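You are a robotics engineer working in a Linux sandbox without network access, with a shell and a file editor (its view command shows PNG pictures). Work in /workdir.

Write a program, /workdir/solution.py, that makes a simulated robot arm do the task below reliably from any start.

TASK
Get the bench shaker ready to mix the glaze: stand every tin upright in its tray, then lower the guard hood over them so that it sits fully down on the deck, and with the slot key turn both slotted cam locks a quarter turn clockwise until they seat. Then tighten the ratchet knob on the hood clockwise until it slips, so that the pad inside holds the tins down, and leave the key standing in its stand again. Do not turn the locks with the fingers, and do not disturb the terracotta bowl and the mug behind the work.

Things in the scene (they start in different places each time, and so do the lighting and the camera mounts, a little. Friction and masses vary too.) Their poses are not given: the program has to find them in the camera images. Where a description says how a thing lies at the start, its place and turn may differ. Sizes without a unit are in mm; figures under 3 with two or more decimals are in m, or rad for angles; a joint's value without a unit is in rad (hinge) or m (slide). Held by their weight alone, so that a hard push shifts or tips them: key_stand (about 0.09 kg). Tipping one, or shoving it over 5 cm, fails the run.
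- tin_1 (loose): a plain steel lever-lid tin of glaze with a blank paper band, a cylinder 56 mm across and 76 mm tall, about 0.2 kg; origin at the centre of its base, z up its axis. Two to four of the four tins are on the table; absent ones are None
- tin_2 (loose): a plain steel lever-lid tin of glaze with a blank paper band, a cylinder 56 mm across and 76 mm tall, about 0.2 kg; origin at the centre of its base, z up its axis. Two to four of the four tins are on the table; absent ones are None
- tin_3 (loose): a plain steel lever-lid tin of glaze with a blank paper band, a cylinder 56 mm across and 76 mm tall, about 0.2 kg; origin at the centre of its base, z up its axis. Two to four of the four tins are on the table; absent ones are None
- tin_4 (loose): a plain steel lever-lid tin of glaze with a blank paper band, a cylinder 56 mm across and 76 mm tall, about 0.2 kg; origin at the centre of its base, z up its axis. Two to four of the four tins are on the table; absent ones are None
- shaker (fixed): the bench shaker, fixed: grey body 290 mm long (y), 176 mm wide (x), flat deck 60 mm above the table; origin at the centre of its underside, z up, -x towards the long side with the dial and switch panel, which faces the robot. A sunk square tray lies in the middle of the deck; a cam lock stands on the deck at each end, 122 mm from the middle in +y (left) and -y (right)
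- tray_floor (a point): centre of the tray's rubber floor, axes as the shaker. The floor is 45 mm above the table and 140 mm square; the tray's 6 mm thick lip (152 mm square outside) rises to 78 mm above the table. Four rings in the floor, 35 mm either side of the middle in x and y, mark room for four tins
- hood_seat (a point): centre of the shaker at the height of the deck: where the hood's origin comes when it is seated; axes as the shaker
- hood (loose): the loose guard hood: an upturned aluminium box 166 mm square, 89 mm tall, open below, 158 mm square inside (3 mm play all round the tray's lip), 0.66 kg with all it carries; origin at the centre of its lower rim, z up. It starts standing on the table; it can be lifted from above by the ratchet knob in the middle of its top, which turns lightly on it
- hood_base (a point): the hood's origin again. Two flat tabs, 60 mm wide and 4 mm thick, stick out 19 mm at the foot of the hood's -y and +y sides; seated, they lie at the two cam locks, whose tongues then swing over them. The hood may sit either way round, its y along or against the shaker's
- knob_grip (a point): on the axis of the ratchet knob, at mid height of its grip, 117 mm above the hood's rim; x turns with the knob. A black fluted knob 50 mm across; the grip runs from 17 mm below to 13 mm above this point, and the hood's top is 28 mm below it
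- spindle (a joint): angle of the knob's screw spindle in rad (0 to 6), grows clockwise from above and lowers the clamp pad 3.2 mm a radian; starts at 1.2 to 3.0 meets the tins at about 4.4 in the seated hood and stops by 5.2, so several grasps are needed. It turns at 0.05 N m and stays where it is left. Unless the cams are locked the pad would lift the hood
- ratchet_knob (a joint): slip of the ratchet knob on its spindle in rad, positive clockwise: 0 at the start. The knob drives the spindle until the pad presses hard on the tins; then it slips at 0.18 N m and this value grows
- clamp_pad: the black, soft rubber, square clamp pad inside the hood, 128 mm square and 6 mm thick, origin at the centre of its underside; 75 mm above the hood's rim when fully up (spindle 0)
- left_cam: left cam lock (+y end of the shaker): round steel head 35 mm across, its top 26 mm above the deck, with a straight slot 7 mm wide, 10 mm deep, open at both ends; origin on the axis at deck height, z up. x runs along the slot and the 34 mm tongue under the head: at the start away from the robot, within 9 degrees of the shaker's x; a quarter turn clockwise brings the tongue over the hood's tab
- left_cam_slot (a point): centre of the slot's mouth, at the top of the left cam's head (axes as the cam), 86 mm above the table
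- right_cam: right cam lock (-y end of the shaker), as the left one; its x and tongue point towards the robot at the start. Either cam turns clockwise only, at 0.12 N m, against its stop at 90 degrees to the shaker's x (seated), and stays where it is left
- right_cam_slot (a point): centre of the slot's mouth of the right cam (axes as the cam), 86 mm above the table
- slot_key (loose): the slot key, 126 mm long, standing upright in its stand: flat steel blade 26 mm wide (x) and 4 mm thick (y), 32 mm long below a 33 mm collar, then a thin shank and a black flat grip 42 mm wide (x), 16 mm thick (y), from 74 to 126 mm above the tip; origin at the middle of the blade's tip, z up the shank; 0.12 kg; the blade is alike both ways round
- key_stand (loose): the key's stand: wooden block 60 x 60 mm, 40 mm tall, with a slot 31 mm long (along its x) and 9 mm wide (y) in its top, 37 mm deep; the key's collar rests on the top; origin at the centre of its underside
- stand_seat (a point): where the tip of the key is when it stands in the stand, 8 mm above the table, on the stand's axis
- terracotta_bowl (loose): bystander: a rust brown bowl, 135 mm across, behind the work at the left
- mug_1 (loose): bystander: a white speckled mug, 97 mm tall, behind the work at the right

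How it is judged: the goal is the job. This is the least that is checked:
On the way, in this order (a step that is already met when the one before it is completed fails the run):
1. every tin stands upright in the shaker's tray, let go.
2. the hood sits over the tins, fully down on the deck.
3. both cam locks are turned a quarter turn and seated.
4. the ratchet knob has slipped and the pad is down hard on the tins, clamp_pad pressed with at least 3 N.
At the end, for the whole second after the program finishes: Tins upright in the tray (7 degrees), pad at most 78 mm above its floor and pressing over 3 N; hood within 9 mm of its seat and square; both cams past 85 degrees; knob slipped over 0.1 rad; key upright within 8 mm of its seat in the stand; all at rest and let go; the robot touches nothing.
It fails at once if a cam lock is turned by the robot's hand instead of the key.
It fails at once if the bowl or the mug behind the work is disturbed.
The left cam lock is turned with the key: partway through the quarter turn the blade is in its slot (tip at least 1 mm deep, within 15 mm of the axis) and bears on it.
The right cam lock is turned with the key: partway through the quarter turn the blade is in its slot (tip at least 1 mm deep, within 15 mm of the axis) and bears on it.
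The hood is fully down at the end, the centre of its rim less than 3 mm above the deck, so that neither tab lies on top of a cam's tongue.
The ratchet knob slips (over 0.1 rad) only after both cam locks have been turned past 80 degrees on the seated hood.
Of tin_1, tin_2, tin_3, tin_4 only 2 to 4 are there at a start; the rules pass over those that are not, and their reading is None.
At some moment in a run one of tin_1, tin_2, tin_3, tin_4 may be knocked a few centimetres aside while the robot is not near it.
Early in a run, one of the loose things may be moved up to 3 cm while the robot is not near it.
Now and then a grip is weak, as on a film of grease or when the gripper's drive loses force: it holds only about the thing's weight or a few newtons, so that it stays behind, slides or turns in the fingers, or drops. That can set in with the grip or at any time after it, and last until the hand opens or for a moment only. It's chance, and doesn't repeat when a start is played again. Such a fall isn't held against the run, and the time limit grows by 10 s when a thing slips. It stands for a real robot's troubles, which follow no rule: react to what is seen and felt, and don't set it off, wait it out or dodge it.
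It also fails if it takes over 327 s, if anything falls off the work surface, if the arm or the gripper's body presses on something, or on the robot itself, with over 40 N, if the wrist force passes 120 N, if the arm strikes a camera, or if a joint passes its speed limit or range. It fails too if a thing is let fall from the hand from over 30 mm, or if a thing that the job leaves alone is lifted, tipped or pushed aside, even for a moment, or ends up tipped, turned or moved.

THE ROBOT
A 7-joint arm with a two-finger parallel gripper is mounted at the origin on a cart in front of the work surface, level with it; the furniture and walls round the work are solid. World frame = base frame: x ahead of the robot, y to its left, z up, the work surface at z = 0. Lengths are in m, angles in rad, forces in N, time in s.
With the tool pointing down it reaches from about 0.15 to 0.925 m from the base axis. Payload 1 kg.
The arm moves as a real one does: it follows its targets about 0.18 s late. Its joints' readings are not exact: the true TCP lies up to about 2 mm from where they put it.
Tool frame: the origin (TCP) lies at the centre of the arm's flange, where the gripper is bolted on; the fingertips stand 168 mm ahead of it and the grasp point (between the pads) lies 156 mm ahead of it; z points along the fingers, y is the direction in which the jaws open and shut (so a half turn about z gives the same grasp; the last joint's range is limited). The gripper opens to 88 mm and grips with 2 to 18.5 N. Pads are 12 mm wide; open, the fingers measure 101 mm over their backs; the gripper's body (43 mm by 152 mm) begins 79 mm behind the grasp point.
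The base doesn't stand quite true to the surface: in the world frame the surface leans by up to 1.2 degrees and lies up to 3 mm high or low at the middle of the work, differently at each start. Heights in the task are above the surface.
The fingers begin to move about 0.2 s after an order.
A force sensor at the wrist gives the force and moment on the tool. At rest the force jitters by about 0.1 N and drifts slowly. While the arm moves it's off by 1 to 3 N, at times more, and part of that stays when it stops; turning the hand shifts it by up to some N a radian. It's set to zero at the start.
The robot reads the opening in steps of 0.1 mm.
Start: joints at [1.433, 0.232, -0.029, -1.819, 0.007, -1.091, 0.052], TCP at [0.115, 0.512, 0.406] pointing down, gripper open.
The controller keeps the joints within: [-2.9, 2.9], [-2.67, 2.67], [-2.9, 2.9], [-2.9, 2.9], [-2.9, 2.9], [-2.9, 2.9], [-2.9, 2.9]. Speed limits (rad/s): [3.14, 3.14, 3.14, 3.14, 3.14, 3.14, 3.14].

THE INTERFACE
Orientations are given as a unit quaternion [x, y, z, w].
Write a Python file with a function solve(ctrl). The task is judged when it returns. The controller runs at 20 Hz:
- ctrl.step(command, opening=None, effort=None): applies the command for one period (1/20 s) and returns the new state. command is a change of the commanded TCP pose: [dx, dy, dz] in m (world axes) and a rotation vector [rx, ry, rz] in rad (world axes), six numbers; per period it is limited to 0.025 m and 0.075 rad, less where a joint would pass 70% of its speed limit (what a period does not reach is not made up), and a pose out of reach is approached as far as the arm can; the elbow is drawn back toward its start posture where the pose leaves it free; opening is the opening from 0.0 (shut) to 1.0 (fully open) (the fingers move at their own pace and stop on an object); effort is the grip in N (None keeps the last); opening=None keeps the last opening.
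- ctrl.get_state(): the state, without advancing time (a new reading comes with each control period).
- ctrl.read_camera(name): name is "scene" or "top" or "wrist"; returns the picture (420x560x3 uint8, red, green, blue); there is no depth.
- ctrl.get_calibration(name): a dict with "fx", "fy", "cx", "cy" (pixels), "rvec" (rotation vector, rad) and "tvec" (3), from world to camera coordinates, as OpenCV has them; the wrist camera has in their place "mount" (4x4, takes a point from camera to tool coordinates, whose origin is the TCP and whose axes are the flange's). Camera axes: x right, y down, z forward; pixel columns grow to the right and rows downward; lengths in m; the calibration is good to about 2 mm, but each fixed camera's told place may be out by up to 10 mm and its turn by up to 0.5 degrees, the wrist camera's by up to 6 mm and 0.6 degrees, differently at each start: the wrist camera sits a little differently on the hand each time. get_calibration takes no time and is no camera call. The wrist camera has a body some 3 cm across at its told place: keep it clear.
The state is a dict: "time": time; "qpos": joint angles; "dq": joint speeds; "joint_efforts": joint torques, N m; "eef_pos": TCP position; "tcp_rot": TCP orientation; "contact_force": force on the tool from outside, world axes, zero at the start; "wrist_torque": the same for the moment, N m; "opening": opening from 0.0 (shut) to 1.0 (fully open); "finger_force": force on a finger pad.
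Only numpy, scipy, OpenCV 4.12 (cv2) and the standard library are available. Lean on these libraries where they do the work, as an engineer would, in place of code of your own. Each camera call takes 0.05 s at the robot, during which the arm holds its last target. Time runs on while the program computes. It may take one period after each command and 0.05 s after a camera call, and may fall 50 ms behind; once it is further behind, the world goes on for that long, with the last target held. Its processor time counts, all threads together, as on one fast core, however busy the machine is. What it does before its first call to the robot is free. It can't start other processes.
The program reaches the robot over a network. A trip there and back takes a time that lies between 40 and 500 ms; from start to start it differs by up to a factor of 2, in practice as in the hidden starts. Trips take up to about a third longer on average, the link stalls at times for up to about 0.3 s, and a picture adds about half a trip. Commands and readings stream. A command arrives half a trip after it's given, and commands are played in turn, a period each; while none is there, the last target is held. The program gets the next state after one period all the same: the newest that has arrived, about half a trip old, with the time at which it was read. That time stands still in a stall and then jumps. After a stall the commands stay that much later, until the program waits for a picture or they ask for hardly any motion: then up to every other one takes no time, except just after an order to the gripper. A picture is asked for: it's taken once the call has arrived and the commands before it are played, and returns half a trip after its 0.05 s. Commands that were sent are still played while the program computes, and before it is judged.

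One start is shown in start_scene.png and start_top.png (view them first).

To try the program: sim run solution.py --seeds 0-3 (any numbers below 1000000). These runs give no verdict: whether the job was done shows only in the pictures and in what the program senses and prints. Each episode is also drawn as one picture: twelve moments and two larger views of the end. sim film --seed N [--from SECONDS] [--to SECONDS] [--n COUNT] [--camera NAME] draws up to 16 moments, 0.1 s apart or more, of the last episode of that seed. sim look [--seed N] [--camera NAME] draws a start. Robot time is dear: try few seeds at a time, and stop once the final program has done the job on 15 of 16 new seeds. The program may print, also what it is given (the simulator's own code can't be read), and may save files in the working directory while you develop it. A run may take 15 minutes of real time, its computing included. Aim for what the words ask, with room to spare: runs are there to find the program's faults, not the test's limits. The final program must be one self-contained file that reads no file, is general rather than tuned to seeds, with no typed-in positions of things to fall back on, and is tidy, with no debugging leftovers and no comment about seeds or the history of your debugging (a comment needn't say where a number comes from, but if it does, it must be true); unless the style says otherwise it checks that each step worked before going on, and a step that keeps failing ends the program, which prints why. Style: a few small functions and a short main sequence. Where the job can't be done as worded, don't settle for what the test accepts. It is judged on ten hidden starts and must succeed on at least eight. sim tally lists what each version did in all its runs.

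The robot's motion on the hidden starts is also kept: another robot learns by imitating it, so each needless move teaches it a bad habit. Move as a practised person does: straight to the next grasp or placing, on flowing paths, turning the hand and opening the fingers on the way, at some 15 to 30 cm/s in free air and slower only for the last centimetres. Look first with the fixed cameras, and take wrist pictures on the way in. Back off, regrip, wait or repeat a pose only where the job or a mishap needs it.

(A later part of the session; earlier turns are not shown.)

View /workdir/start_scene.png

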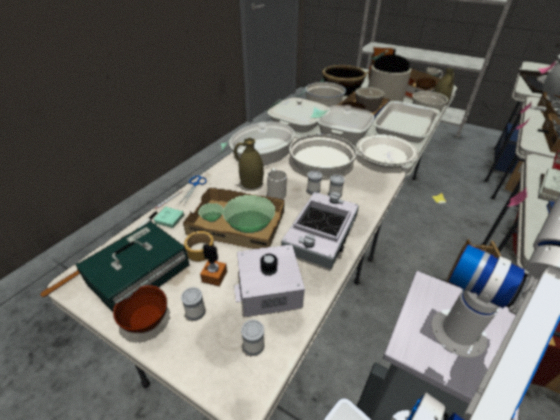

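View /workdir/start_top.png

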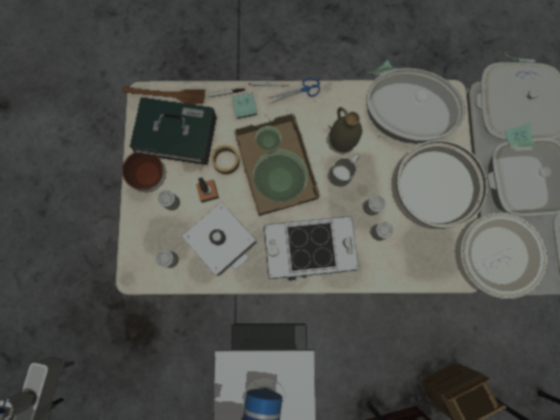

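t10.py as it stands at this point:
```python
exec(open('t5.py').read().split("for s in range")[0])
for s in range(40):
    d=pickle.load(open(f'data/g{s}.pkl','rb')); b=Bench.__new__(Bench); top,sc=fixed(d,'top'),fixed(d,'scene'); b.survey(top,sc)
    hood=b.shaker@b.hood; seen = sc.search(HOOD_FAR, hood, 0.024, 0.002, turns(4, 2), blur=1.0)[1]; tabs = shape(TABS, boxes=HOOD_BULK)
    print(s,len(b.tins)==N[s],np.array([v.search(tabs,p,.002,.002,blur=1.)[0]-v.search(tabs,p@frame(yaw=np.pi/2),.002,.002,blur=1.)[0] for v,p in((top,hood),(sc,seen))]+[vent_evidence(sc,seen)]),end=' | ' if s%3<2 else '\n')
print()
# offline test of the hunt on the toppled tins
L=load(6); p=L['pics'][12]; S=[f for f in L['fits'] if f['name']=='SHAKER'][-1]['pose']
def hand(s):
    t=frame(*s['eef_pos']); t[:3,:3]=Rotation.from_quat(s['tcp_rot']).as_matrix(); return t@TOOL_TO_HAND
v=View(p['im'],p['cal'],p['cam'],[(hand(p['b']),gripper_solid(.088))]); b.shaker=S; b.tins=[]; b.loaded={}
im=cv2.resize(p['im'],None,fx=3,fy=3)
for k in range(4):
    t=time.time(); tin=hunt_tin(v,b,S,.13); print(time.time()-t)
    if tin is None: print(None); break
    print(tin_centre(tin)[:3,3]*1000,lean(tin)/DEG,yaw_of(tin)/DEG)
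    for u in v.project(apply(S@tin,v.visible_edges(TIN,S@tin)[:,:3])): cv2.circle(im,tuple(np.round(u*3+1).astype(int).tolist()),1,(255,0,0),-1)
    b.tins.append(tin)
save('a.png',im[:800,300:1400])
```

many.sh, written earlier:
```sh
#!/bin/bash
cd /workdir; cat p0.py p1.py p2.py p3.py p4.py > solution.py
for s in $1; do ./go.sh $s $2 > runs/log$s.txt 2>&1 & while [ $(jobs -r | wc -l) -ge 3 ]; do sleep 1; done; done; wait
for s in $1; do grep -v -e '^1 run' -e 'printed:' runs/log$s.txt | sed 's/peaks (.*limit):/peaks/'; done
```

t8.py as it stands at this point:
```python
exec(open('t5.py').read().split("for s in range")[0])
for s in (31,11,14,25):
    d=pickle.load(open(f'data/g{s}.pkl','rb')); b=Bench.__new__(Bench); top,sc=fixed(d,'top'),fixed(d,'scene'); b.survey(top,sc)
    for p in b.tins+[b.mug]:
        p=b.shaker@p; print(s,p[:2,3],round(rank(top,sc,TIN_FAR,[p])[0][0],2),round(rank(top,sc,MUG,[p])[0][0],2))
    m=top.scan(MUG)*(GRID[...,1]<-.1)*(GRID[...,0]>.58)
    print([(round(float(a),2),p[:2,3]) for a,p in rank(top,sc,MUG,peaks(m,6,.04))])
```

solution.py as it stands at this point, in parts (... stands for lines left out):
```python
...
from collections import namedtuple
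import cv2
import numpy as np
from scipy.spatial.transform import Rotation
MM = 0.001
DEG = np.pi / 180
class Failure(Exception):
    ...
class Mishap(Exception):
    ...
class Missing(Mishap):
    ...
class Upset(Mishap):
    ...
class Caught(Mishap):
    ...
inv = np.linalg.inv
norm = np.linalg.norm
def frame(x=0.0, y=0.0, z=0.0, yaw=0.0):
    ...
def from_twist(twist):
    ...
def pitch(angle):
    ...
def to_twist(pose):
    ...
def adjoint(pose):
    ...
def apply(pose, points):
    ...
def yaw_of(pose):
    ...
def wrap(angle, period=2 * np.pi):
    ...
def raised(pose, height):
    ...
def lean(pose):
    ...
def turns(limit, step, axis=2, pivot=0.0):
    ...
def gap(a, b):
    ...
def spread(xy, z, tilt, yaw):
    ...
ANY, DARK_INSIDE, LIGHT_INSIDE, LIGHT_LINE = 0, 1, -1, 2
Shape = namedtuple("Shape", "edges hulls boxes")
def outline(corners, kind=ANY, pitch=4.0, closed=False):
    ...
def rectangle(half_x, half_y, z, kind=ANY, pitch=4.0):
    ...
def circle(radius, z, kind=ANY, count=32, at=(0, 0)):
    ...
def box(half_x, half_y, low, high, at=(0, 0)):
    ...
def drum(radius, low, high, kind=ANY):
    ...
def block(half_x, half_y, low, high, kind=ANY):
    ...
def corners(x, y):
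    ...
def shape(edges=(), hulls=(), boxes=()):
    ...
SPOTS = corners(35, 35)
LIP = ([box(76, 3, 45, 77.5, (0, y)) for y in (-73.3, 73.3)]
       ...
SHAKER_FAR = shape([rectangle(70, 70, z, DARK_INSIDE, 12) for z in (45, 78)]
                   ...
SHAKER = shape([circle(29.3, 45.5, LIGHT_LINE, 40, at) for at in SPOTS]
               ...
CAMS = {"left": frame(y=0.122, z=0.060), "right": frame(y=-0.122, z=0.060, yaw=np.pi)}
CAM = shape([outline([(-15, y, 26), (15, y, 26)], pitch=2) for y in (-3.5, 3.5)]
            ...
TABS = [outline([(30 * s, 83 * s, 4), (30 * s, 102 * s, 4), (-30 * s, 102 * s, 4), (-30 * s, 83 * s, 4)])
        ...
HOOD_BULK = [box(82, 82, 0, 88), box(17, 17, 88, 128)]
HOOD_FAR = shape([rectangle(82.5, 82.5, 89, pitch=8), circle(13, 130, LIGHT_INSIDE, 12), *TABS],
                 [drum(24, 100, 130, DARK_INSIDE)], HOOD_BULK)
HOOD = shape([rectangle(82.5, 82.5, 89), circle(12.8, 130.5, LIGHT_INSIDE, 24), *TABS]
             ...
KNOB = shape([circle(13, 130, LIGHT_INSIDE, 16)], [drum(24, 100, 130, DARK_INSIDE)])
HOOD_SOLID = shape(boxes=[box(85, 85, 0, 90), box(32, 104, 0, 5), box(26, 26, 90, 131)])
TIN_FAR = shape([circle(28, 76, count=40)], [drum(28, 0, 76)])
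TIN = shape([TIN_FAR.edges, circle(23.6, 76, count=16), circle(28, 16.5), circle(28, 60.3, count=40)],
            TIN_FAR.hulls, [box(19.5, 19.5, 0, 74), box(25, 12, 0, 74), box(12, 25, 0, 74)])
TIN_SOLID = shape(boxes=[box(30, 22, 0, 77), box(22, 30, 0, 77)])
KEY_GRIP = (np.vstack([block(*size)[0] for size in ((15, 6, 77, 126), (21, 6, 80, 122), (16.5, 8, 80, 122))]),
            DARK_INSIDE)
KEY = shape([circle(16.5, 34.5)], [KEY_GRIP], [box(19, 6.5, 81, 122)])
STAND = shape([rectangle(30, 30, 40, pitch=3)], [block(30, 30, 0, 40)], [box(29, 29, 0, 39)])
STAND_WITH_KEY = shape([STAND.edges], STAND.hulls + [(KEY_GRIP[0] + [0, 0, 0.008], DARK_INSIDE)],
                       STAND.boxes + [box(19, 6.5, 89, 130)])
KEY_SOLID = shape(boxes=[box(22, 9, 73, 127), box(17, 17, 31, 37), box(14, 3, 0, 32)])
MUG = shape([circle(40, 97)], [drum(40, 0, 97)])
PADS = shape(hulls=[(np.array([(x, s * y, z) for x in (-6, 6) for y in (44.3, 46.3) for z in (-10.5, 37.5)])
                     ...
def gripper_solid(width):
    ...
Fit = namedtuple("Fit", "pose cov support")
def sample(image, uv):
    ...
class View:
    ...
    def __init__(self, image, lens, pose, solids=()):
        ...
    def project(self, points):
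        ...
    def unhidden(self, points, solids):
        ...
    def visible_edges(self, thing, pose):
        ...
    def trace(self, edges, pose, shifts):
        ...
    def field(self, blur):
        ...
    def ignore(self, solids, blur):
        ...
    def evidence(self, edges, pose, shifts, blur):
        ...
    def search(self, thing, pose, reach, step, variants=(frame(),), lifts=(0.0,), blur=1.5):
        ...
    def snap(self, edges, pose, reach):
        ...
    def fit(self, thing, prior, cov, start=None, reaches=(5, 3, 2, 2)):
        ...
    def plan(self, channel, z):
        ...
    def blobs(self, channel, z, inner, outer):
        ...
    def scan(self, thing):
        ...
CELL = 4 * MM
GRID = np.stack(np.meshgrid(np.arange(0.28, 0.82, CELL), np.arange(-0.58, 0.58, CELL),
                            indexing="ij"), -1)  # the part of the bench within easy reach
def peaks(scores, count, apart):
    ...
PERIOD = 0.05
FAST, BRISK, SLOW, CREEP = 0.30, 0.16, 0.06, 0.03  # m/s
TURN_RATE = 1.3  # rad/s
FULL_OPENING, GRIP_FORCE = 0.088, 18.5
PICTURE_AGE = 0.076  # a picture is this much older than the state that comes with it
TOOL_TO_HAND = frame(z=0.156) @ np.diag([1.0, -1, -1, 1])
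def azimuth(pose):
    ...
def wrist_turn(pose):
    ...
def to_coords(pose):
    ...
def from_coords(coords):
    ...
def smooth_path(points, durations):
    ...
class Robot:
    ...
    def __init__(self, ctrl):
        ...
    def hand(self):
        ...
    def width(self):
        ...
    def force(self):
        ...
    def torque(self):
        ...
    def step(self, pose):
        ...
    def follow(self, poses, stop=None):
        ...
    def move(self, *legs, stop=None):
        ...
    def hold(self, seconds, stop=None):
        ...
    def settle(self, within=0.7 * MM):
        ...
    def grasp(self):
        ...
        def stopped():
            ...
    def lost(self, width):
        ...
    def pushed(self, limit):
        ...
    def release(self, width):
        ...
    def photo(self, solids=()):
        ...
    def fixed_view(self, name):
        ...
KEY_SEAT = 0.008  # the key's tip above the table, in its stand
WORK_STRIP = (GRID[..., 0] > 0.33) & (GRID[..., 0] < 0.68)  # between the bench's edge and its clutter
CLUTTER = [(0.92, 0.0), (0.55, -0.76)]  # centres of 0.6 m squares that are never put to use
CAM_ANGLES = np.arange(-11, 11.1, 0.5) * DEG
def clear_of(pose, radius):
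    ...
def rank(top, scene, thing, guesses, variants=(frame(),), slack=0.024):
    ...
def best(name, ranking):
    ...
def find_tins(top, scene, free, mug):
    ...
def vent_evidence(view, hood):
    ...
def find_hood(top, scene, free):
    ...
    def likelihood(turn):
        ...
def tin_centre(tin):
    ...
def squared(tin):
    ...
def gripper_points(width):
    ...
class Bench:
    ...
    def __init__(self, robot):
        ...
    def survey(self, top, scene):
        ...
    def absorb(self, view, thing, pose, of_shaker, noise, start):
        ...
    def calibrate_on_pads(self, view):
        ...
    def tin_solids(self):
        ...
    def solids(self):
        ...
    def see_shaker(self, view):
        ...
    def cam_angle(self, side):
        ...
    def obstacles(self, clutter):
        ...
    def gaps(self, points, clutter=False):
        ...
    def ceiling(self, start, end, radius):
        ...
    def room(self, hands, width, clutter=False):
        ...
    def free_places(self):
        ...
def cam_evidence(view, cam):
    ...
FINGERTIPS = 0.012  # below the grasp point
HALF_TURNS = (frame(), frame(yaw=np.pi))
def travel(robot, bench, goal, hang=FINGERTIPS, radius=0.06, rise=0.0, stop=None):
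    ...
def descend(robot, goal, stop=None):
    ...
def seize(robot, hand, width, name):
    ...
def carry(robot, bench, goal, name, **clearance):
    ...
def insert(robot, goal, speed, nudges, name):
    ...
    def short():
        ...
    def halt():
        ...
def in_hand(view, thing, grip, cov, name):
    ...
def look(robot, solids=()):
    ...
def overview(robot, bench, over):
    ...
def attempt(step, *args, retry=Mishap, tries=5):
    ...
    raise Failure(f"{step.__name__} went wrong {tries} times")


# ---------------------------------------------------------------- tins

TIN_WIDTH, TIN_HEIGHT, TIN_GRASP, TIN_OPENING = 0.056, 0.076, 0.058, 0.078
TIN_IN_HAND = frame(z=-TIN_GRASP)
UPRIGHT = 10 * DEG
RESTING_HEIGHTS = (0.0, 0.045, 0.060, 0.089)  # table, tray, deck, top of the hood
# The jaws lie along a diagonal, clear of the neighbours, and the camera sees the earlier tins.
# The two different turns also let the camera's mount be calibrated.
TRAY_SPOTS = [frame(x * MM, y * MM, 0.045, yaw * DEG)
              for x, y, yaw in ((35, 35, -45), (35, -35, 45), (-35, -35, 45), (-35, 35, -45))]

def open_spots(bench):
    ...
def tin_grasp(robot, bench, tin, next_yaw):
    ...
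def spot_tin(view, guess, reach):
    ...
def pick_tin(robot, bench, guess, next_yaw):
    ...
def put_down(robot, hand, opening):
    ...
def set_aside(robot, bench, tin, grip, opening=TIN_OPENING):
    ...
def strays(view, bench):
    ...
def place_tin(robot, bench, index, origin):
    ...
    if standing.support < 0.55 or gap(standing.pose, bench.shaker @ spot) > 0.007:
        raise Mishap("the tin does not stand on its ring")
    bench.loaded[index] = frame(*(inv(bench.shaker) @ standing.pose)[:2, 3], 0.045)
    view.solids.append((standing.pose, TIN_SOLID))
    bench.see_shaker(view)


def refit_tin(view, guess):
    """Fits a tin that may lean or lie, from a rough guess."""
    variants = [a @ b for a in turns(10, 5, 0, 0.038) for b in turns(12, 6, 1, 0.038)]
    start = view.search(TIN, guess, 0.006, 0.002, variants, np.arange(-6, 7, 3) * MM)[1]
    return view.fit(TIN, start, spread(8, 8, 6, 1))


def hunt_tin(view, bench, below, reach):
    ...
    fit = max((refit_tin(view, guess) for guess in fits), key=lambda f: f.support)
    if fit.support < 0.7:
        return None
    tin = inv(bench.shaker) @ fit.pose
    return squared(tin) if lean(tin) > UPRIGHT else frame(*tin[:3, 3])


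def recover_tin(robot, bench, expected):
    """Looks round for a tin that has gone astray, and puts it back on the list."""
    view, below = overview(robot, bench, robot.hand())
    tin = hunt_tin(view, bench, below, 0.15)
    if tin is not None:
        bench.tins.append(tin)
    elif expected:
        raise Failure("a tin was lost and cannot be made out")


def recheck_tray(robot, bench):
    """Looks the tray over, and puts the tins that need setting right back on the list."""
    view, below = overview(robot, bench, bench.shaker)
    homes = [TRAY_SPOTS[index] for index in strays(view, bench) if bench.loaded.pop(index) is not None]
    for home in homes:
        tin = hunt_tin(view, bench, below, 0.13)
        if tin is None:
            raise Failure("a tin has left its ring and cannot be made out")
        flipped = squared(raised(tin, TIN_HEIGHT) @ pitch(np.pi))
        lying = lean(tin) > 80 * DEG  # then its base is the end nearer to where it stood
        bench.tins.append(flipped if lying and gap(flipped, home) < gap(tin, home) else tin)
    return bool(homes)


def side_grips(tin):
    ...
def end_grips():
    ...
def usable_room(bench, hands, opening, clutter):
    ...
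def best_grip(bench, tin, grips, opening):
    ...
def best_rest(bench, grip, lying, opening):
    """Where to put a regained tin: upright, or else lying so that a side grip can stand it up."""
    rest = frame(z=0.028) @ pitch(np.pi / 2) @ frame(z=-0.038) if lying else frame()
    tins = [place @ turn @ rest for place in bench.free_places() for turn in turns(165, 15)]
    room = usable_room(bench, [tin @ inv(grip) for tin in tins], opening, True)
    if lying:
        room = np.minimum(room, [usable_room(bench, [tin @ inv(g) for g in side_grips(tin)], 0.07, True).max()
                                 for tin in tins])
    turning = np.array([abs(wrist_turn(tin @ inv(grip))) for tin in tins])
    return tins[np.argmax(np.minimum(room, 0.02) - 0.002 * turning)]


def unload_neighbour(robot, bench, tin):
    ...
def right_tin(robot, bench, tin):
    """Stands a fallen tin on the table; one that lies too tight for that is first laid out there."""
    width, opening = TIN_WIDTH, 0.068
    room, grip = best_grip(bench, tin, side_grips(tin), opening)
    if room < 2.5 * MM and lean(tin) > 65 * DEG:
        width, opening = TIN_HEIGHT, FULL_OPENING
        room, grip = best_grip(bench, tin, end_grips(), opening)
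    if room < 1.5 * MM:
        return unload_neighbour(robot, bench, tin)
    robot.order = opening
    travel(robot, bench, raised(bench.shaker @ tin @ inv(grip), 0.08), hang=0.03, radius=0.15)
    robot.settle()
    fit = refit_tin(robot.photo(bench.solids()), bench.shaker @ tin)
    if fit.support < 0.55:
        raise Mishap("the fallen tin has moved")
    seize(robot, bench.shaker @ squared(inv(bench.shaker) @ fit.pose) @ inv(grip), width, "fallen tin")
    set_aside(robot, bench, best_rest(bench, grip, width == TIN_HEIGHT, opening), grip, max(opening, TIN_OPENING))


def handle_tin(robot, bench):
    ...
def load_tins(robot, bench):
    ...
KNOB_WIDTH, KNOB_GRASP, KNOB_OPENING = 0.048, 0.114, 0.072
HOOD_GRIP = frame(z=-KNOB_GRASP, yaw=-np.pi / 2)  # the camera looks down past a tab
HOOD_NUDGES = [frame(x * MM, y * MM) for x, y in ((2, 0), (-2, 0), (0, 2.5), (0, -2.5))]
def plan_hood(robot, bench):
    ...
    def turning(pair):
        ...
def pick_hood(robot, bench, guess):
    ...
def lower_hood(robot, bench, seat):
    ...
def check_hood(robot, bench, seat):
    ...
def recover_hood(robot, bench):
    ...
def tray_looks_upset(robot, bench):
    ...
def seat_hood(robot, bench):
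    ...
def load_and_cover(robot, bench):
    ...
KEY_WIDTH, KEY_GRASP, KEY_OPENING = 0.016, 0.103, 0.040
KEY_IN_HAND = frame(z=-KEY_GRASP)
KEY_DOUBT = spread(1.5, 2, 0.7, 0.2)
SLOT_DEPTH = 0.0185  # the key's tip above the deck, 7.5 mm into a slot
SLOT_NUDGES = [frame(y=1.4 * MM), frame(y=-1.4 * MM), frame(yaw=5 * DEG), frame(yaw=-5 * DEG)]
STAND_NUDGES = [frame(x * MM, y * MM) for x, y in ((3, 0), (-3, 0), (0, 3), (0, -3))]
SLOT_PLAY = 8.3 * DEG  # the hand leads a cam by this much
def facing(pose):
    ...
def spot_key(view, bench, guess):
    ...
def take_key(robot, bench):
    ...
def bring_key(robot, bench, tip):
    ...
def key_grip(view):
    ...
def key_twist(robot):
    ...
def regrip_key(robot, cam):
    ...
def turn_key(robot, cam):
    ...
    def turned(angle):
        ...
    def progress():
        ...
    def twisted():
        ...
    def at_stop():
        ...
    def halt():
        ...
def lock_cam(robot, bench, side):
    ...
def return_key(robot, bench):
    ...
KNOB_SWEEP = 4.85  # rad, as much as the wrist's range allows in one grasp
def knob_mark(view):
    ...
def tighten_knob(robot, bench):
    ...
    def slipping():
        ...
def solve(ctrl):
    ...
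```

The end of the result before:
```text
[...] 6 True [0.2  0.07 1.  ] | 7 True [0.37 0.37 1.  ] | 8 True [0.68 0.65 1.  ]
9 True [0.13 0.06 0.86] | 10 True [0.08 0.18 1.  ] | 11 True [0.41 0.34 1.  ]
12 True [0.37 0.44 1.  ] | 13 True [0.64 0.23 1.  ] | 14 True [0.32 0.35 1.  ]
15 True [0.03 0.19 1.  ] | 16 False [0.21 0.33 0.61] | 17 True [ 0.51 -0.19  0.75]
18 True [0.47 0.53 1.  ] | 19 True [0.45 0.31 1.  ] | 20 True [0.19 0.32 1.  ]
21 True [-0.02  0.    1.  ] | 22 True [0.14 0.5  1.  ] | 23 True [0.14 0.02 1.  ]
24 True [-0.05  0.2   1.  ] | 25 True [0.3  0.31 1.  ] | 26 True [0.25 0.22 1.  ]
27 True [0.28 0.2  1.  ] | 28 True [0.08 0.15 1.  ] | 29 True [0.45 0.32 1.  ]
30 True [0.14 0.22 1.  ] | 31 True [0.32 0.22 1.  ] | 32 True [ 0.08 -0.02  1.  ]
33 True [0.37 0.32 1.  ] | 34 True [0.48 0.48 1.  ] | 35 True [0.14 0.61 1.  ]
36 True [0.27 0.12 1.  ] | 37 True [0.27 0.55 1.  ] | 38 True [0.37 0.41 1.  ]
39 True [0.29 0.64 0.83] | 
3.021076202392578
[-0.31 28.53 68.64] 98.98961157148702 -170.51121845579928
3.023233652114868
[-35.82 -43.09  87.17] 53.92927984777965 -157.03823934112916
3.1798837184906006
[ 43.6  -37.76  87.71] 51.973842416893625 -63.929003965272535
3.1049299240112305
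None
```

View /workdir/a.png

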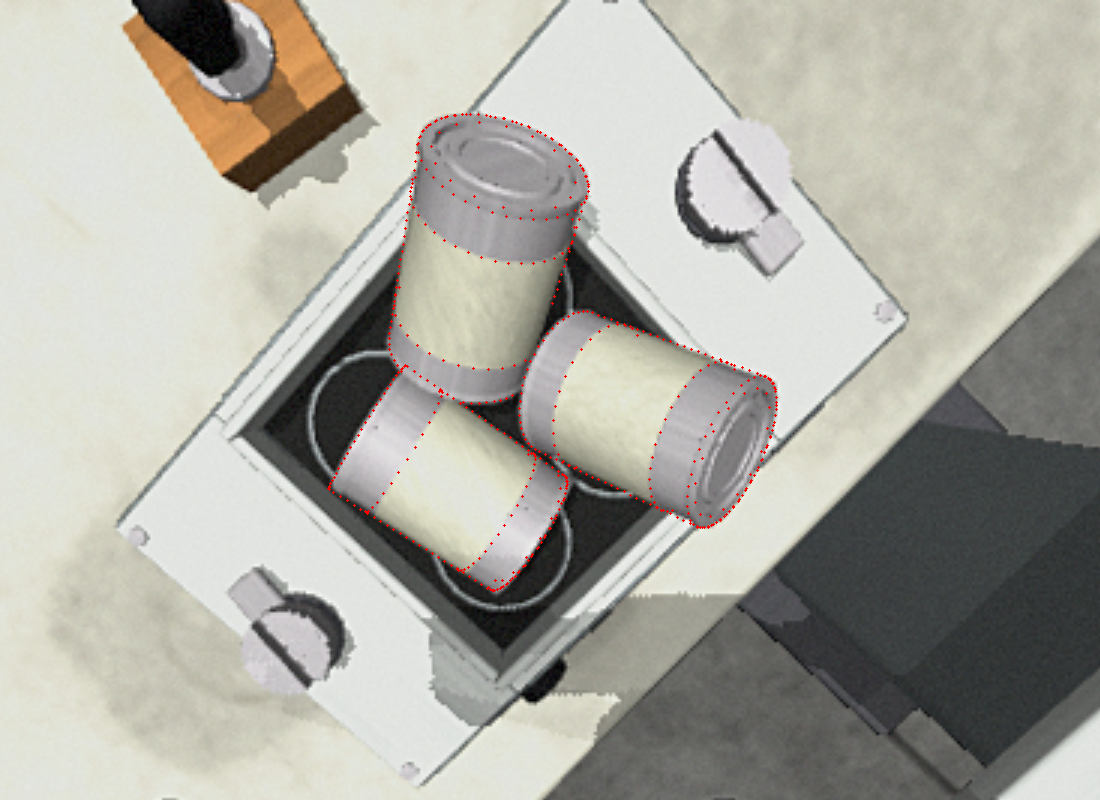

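```bash
cd /workdir; python3 - <<'E'
s=open('p4.py').read()
a=s.index("def refit_tin"); b=s.index("def recover_tin")
s=s[:a]+'''def refit_tin(view, bench, guess):
    """(support, pose in the shaker's frame) of a tin that may lean or lie, from a rough world guess."""
    variants = [a @ b for a in turns(10, 5, 0, 0.038) for b in turns(12, 6, 1, 0.038)]
    start = view.search(TIN, guess, 0.006, 0.002, variants, np.arange(-6, 7, 3) * MM)[1]
    fit = view.fit(TIN, start, spread(8, 8, 6, 1))
    tin = squared(inv(bench.shaker) @ fit.pose)
    if lean(tin) < UPRIGHT:
        return fit.support, frame(*tin[:3, 3])
    if lean(tin) > LYING:
        x, y, z = tin_centre(tin)[:3, 3]
        floor = min(RESTING_HEIGHTS, key=lambda height: abs(height + 0.028 - z))
        flat = bench.shaker @ frame(x, y, floor, yaw_of(tin)) @ resting(np.pi / 2)
        fit = view.fit(TIN, flat, np.diag([0.5 * MM, 5 * MM, 5 * MM, 5 * DEG, 0.3 * DEG, DEG]) ** 2)
    return fit.support, squared(inv(bench.shaker) @ fit.pose)


def hunt_tin(view, bench, below, reach):
    """Pose in the shaker's frame of a tin that is on no list, however it rests, or None."""
    known, view.solids = view.solids[:1] + bench.tin_solids(), []
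    view.ignore(known, 2.5)
    guesses = [view.search(TIN, below, reach, 0.006, [turn @ resting(tilt * DEG) for turn in turns(180 * (tilt > 0), 15)],
                           RESTING_HEIGHTS[:2] if 0 < tilt < 90 else RESTING_HEIGHTS, blur=2.5)[1]
               for tilt in (0, 25, 45, 66, 90)]
    view.solids = known
    support, tin = max((refit_tin(view, bench, guess) for guess in guesses), key=lambda pair: pair[0])
    return tin if support > 0.7 else None


'''+s[b:]
s=s.replace('''def refit_tin''','''def resting(tilt):
    """Pose of a tilted tin that touches the plane z = 0 and has its centre above the origin."""
    return frame(z=0.038 * np.cos(tilt) + 0.028 * np.sin(tilt)) @ pitch(tilt) @ frame(z=-0.038)


def refit_tin''')
s=s.replace("UPRIGHT = 10 * DEG","UPRIGHT, LYING = 10 * DEG, 77 * DEG").replace("lean(tin) > 80 * DEG","lean(tin) > LYING")
s=s.replace("rest = frame(z=0.028) @ pitch(np.pi / 2) @ frame(z=-0.038) if lying else frame()","rest = resting(np.pi / 2 * lying)")
s=s.replace('''    fit = refit_tin(robot.photo(bench.solids()), bench.shaker @ tin)
    if fit.support < 0.55:''','''    support, tin = refit_tin(robot.photo(bench.solids()), bench, bench.shaker @ tin)
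    if support < 0.55 or lean(tin) < UPRIGHT:''').replace("bench.shaker @ squared(inv(bench.shaker) @ fit.pose) @ inv(grip), width","bench.shaker @ tin @ inv(grip), width")
open('p4.py','w').write(s)
E
cat p0.py p1.py p2.py p3.py p4.py > solution.py
sed -i 's/for s in (31,11,14,25)/for s in (16,)/' t8.py; python3 t8.py; python3 t10.py | tail -8
cat >> tail.py <<'E'
def _wrapf(n):
    f=globals()[n]
    def g(*a,**k):
        r=f(*a,**k)
        def d(x): return (tin_centre(x)[:3,3]*1000).round().tolist()+[round(lean(x)/DEG),round(yaw_of(x)/DEG)] if isinstance(x,np.ndarray) and x.shape==(4,4) else [d(y) for y in x] if isinstance(x,tuple) else x
        print(n,d(r)); return r
    g.__name__=n; globals()[n]=g
for _n in('hunt_tin','best_grip','best_rest'): _wrapf(_n)
E
./many.sh "6 32"
```

```text
16 [0.57 0.38] 1.24 0.64
16 [ 0.63 -0.34] 1.17 0.71
16 [ 0.44 -0.5 ] 1.1 0.59
16 [0.47 0.42] 1.15 0.64
16 [0.65 0.24] 0.68 0.4
16 [ 0.7  -0.26] 0.82 1.49
[(1.49, array([ 0.7 , -0.26])), (1.25, array([ 0.68, -0.25])), (1.18, array([ 0.83, -0.27])), (0.59, array([ 0.62, -0.34])), (0.58, array([ 0.59, -0.25])), (0.51, array([ 0.74, -0.2 ]))]
36 True [0.27 0.12 1.  ] | 37 True [0.27 0.55 1.  ] | 38 True [0.37 0.41 1.  ]
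39 True [0.29 0.64 0.83] | 
1.601334810256958
[-27.8  -39.61  72.94] 90.07442938750397 25.420289424795968
1.5149388313293457
[-1.91 26.69 72.97] 90.04718788946799 -169.4199335522447
1.577791452407837
None
seed 6: stopped at 43.73 s: the force at the wrist passed 120 N (43.73 s, 3.8 s of it while the program computed)
  peaks {'wrist_N': 121.06, 'joint_speed': 0.48}
    [ 35.4|14] hunt_tin [-33.0, 32.0, 37.0, 0, 0]
    [ 35.4|14] load_and_cover: a tin in the tray seems to have been knocked
    [ 41.7|16] hunt_tin [-38.0, 32.0, 35.0, 0, 0]
    [ 41.7|16] handle_tin: the fingers met something on the way to the tin
seed 6 drawn, picture: /workdir/pics/film_54_6.png
mv: cannot stat 'runs/tmp_6.pkl': No such file or directory
seed 32: ran (80.65 s, 2.1 s of it while the program computed)
  peaks {'wrist_N': 9.73, 'joint_speed': 0.54}
    [ 33.0|14] hunt_tin [-8.0, 40.0, 80.0, 0, 0]
    [ 33.0|14] load_and_cover: a tin in the tray seems to have been knocked
    [ 57.6|23] turn: start -1.0 bite -8.2 -11.0 end -99.6 tq run/max 0.12 0.36 dFz 3.5
    [ 64.7|24] turn: start -0.5 bite -7.6 -10.4 end -99.5 tq run/max 0.13 0.3 dFz 4.6
    weak: [] 0 cams {'left': (-1.0, 88.1, 57.9), 'right': (-0.5, 192.8, 146.7)}
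seed 32 drawn, picture: /workdir/pics/film_55_32.png
```

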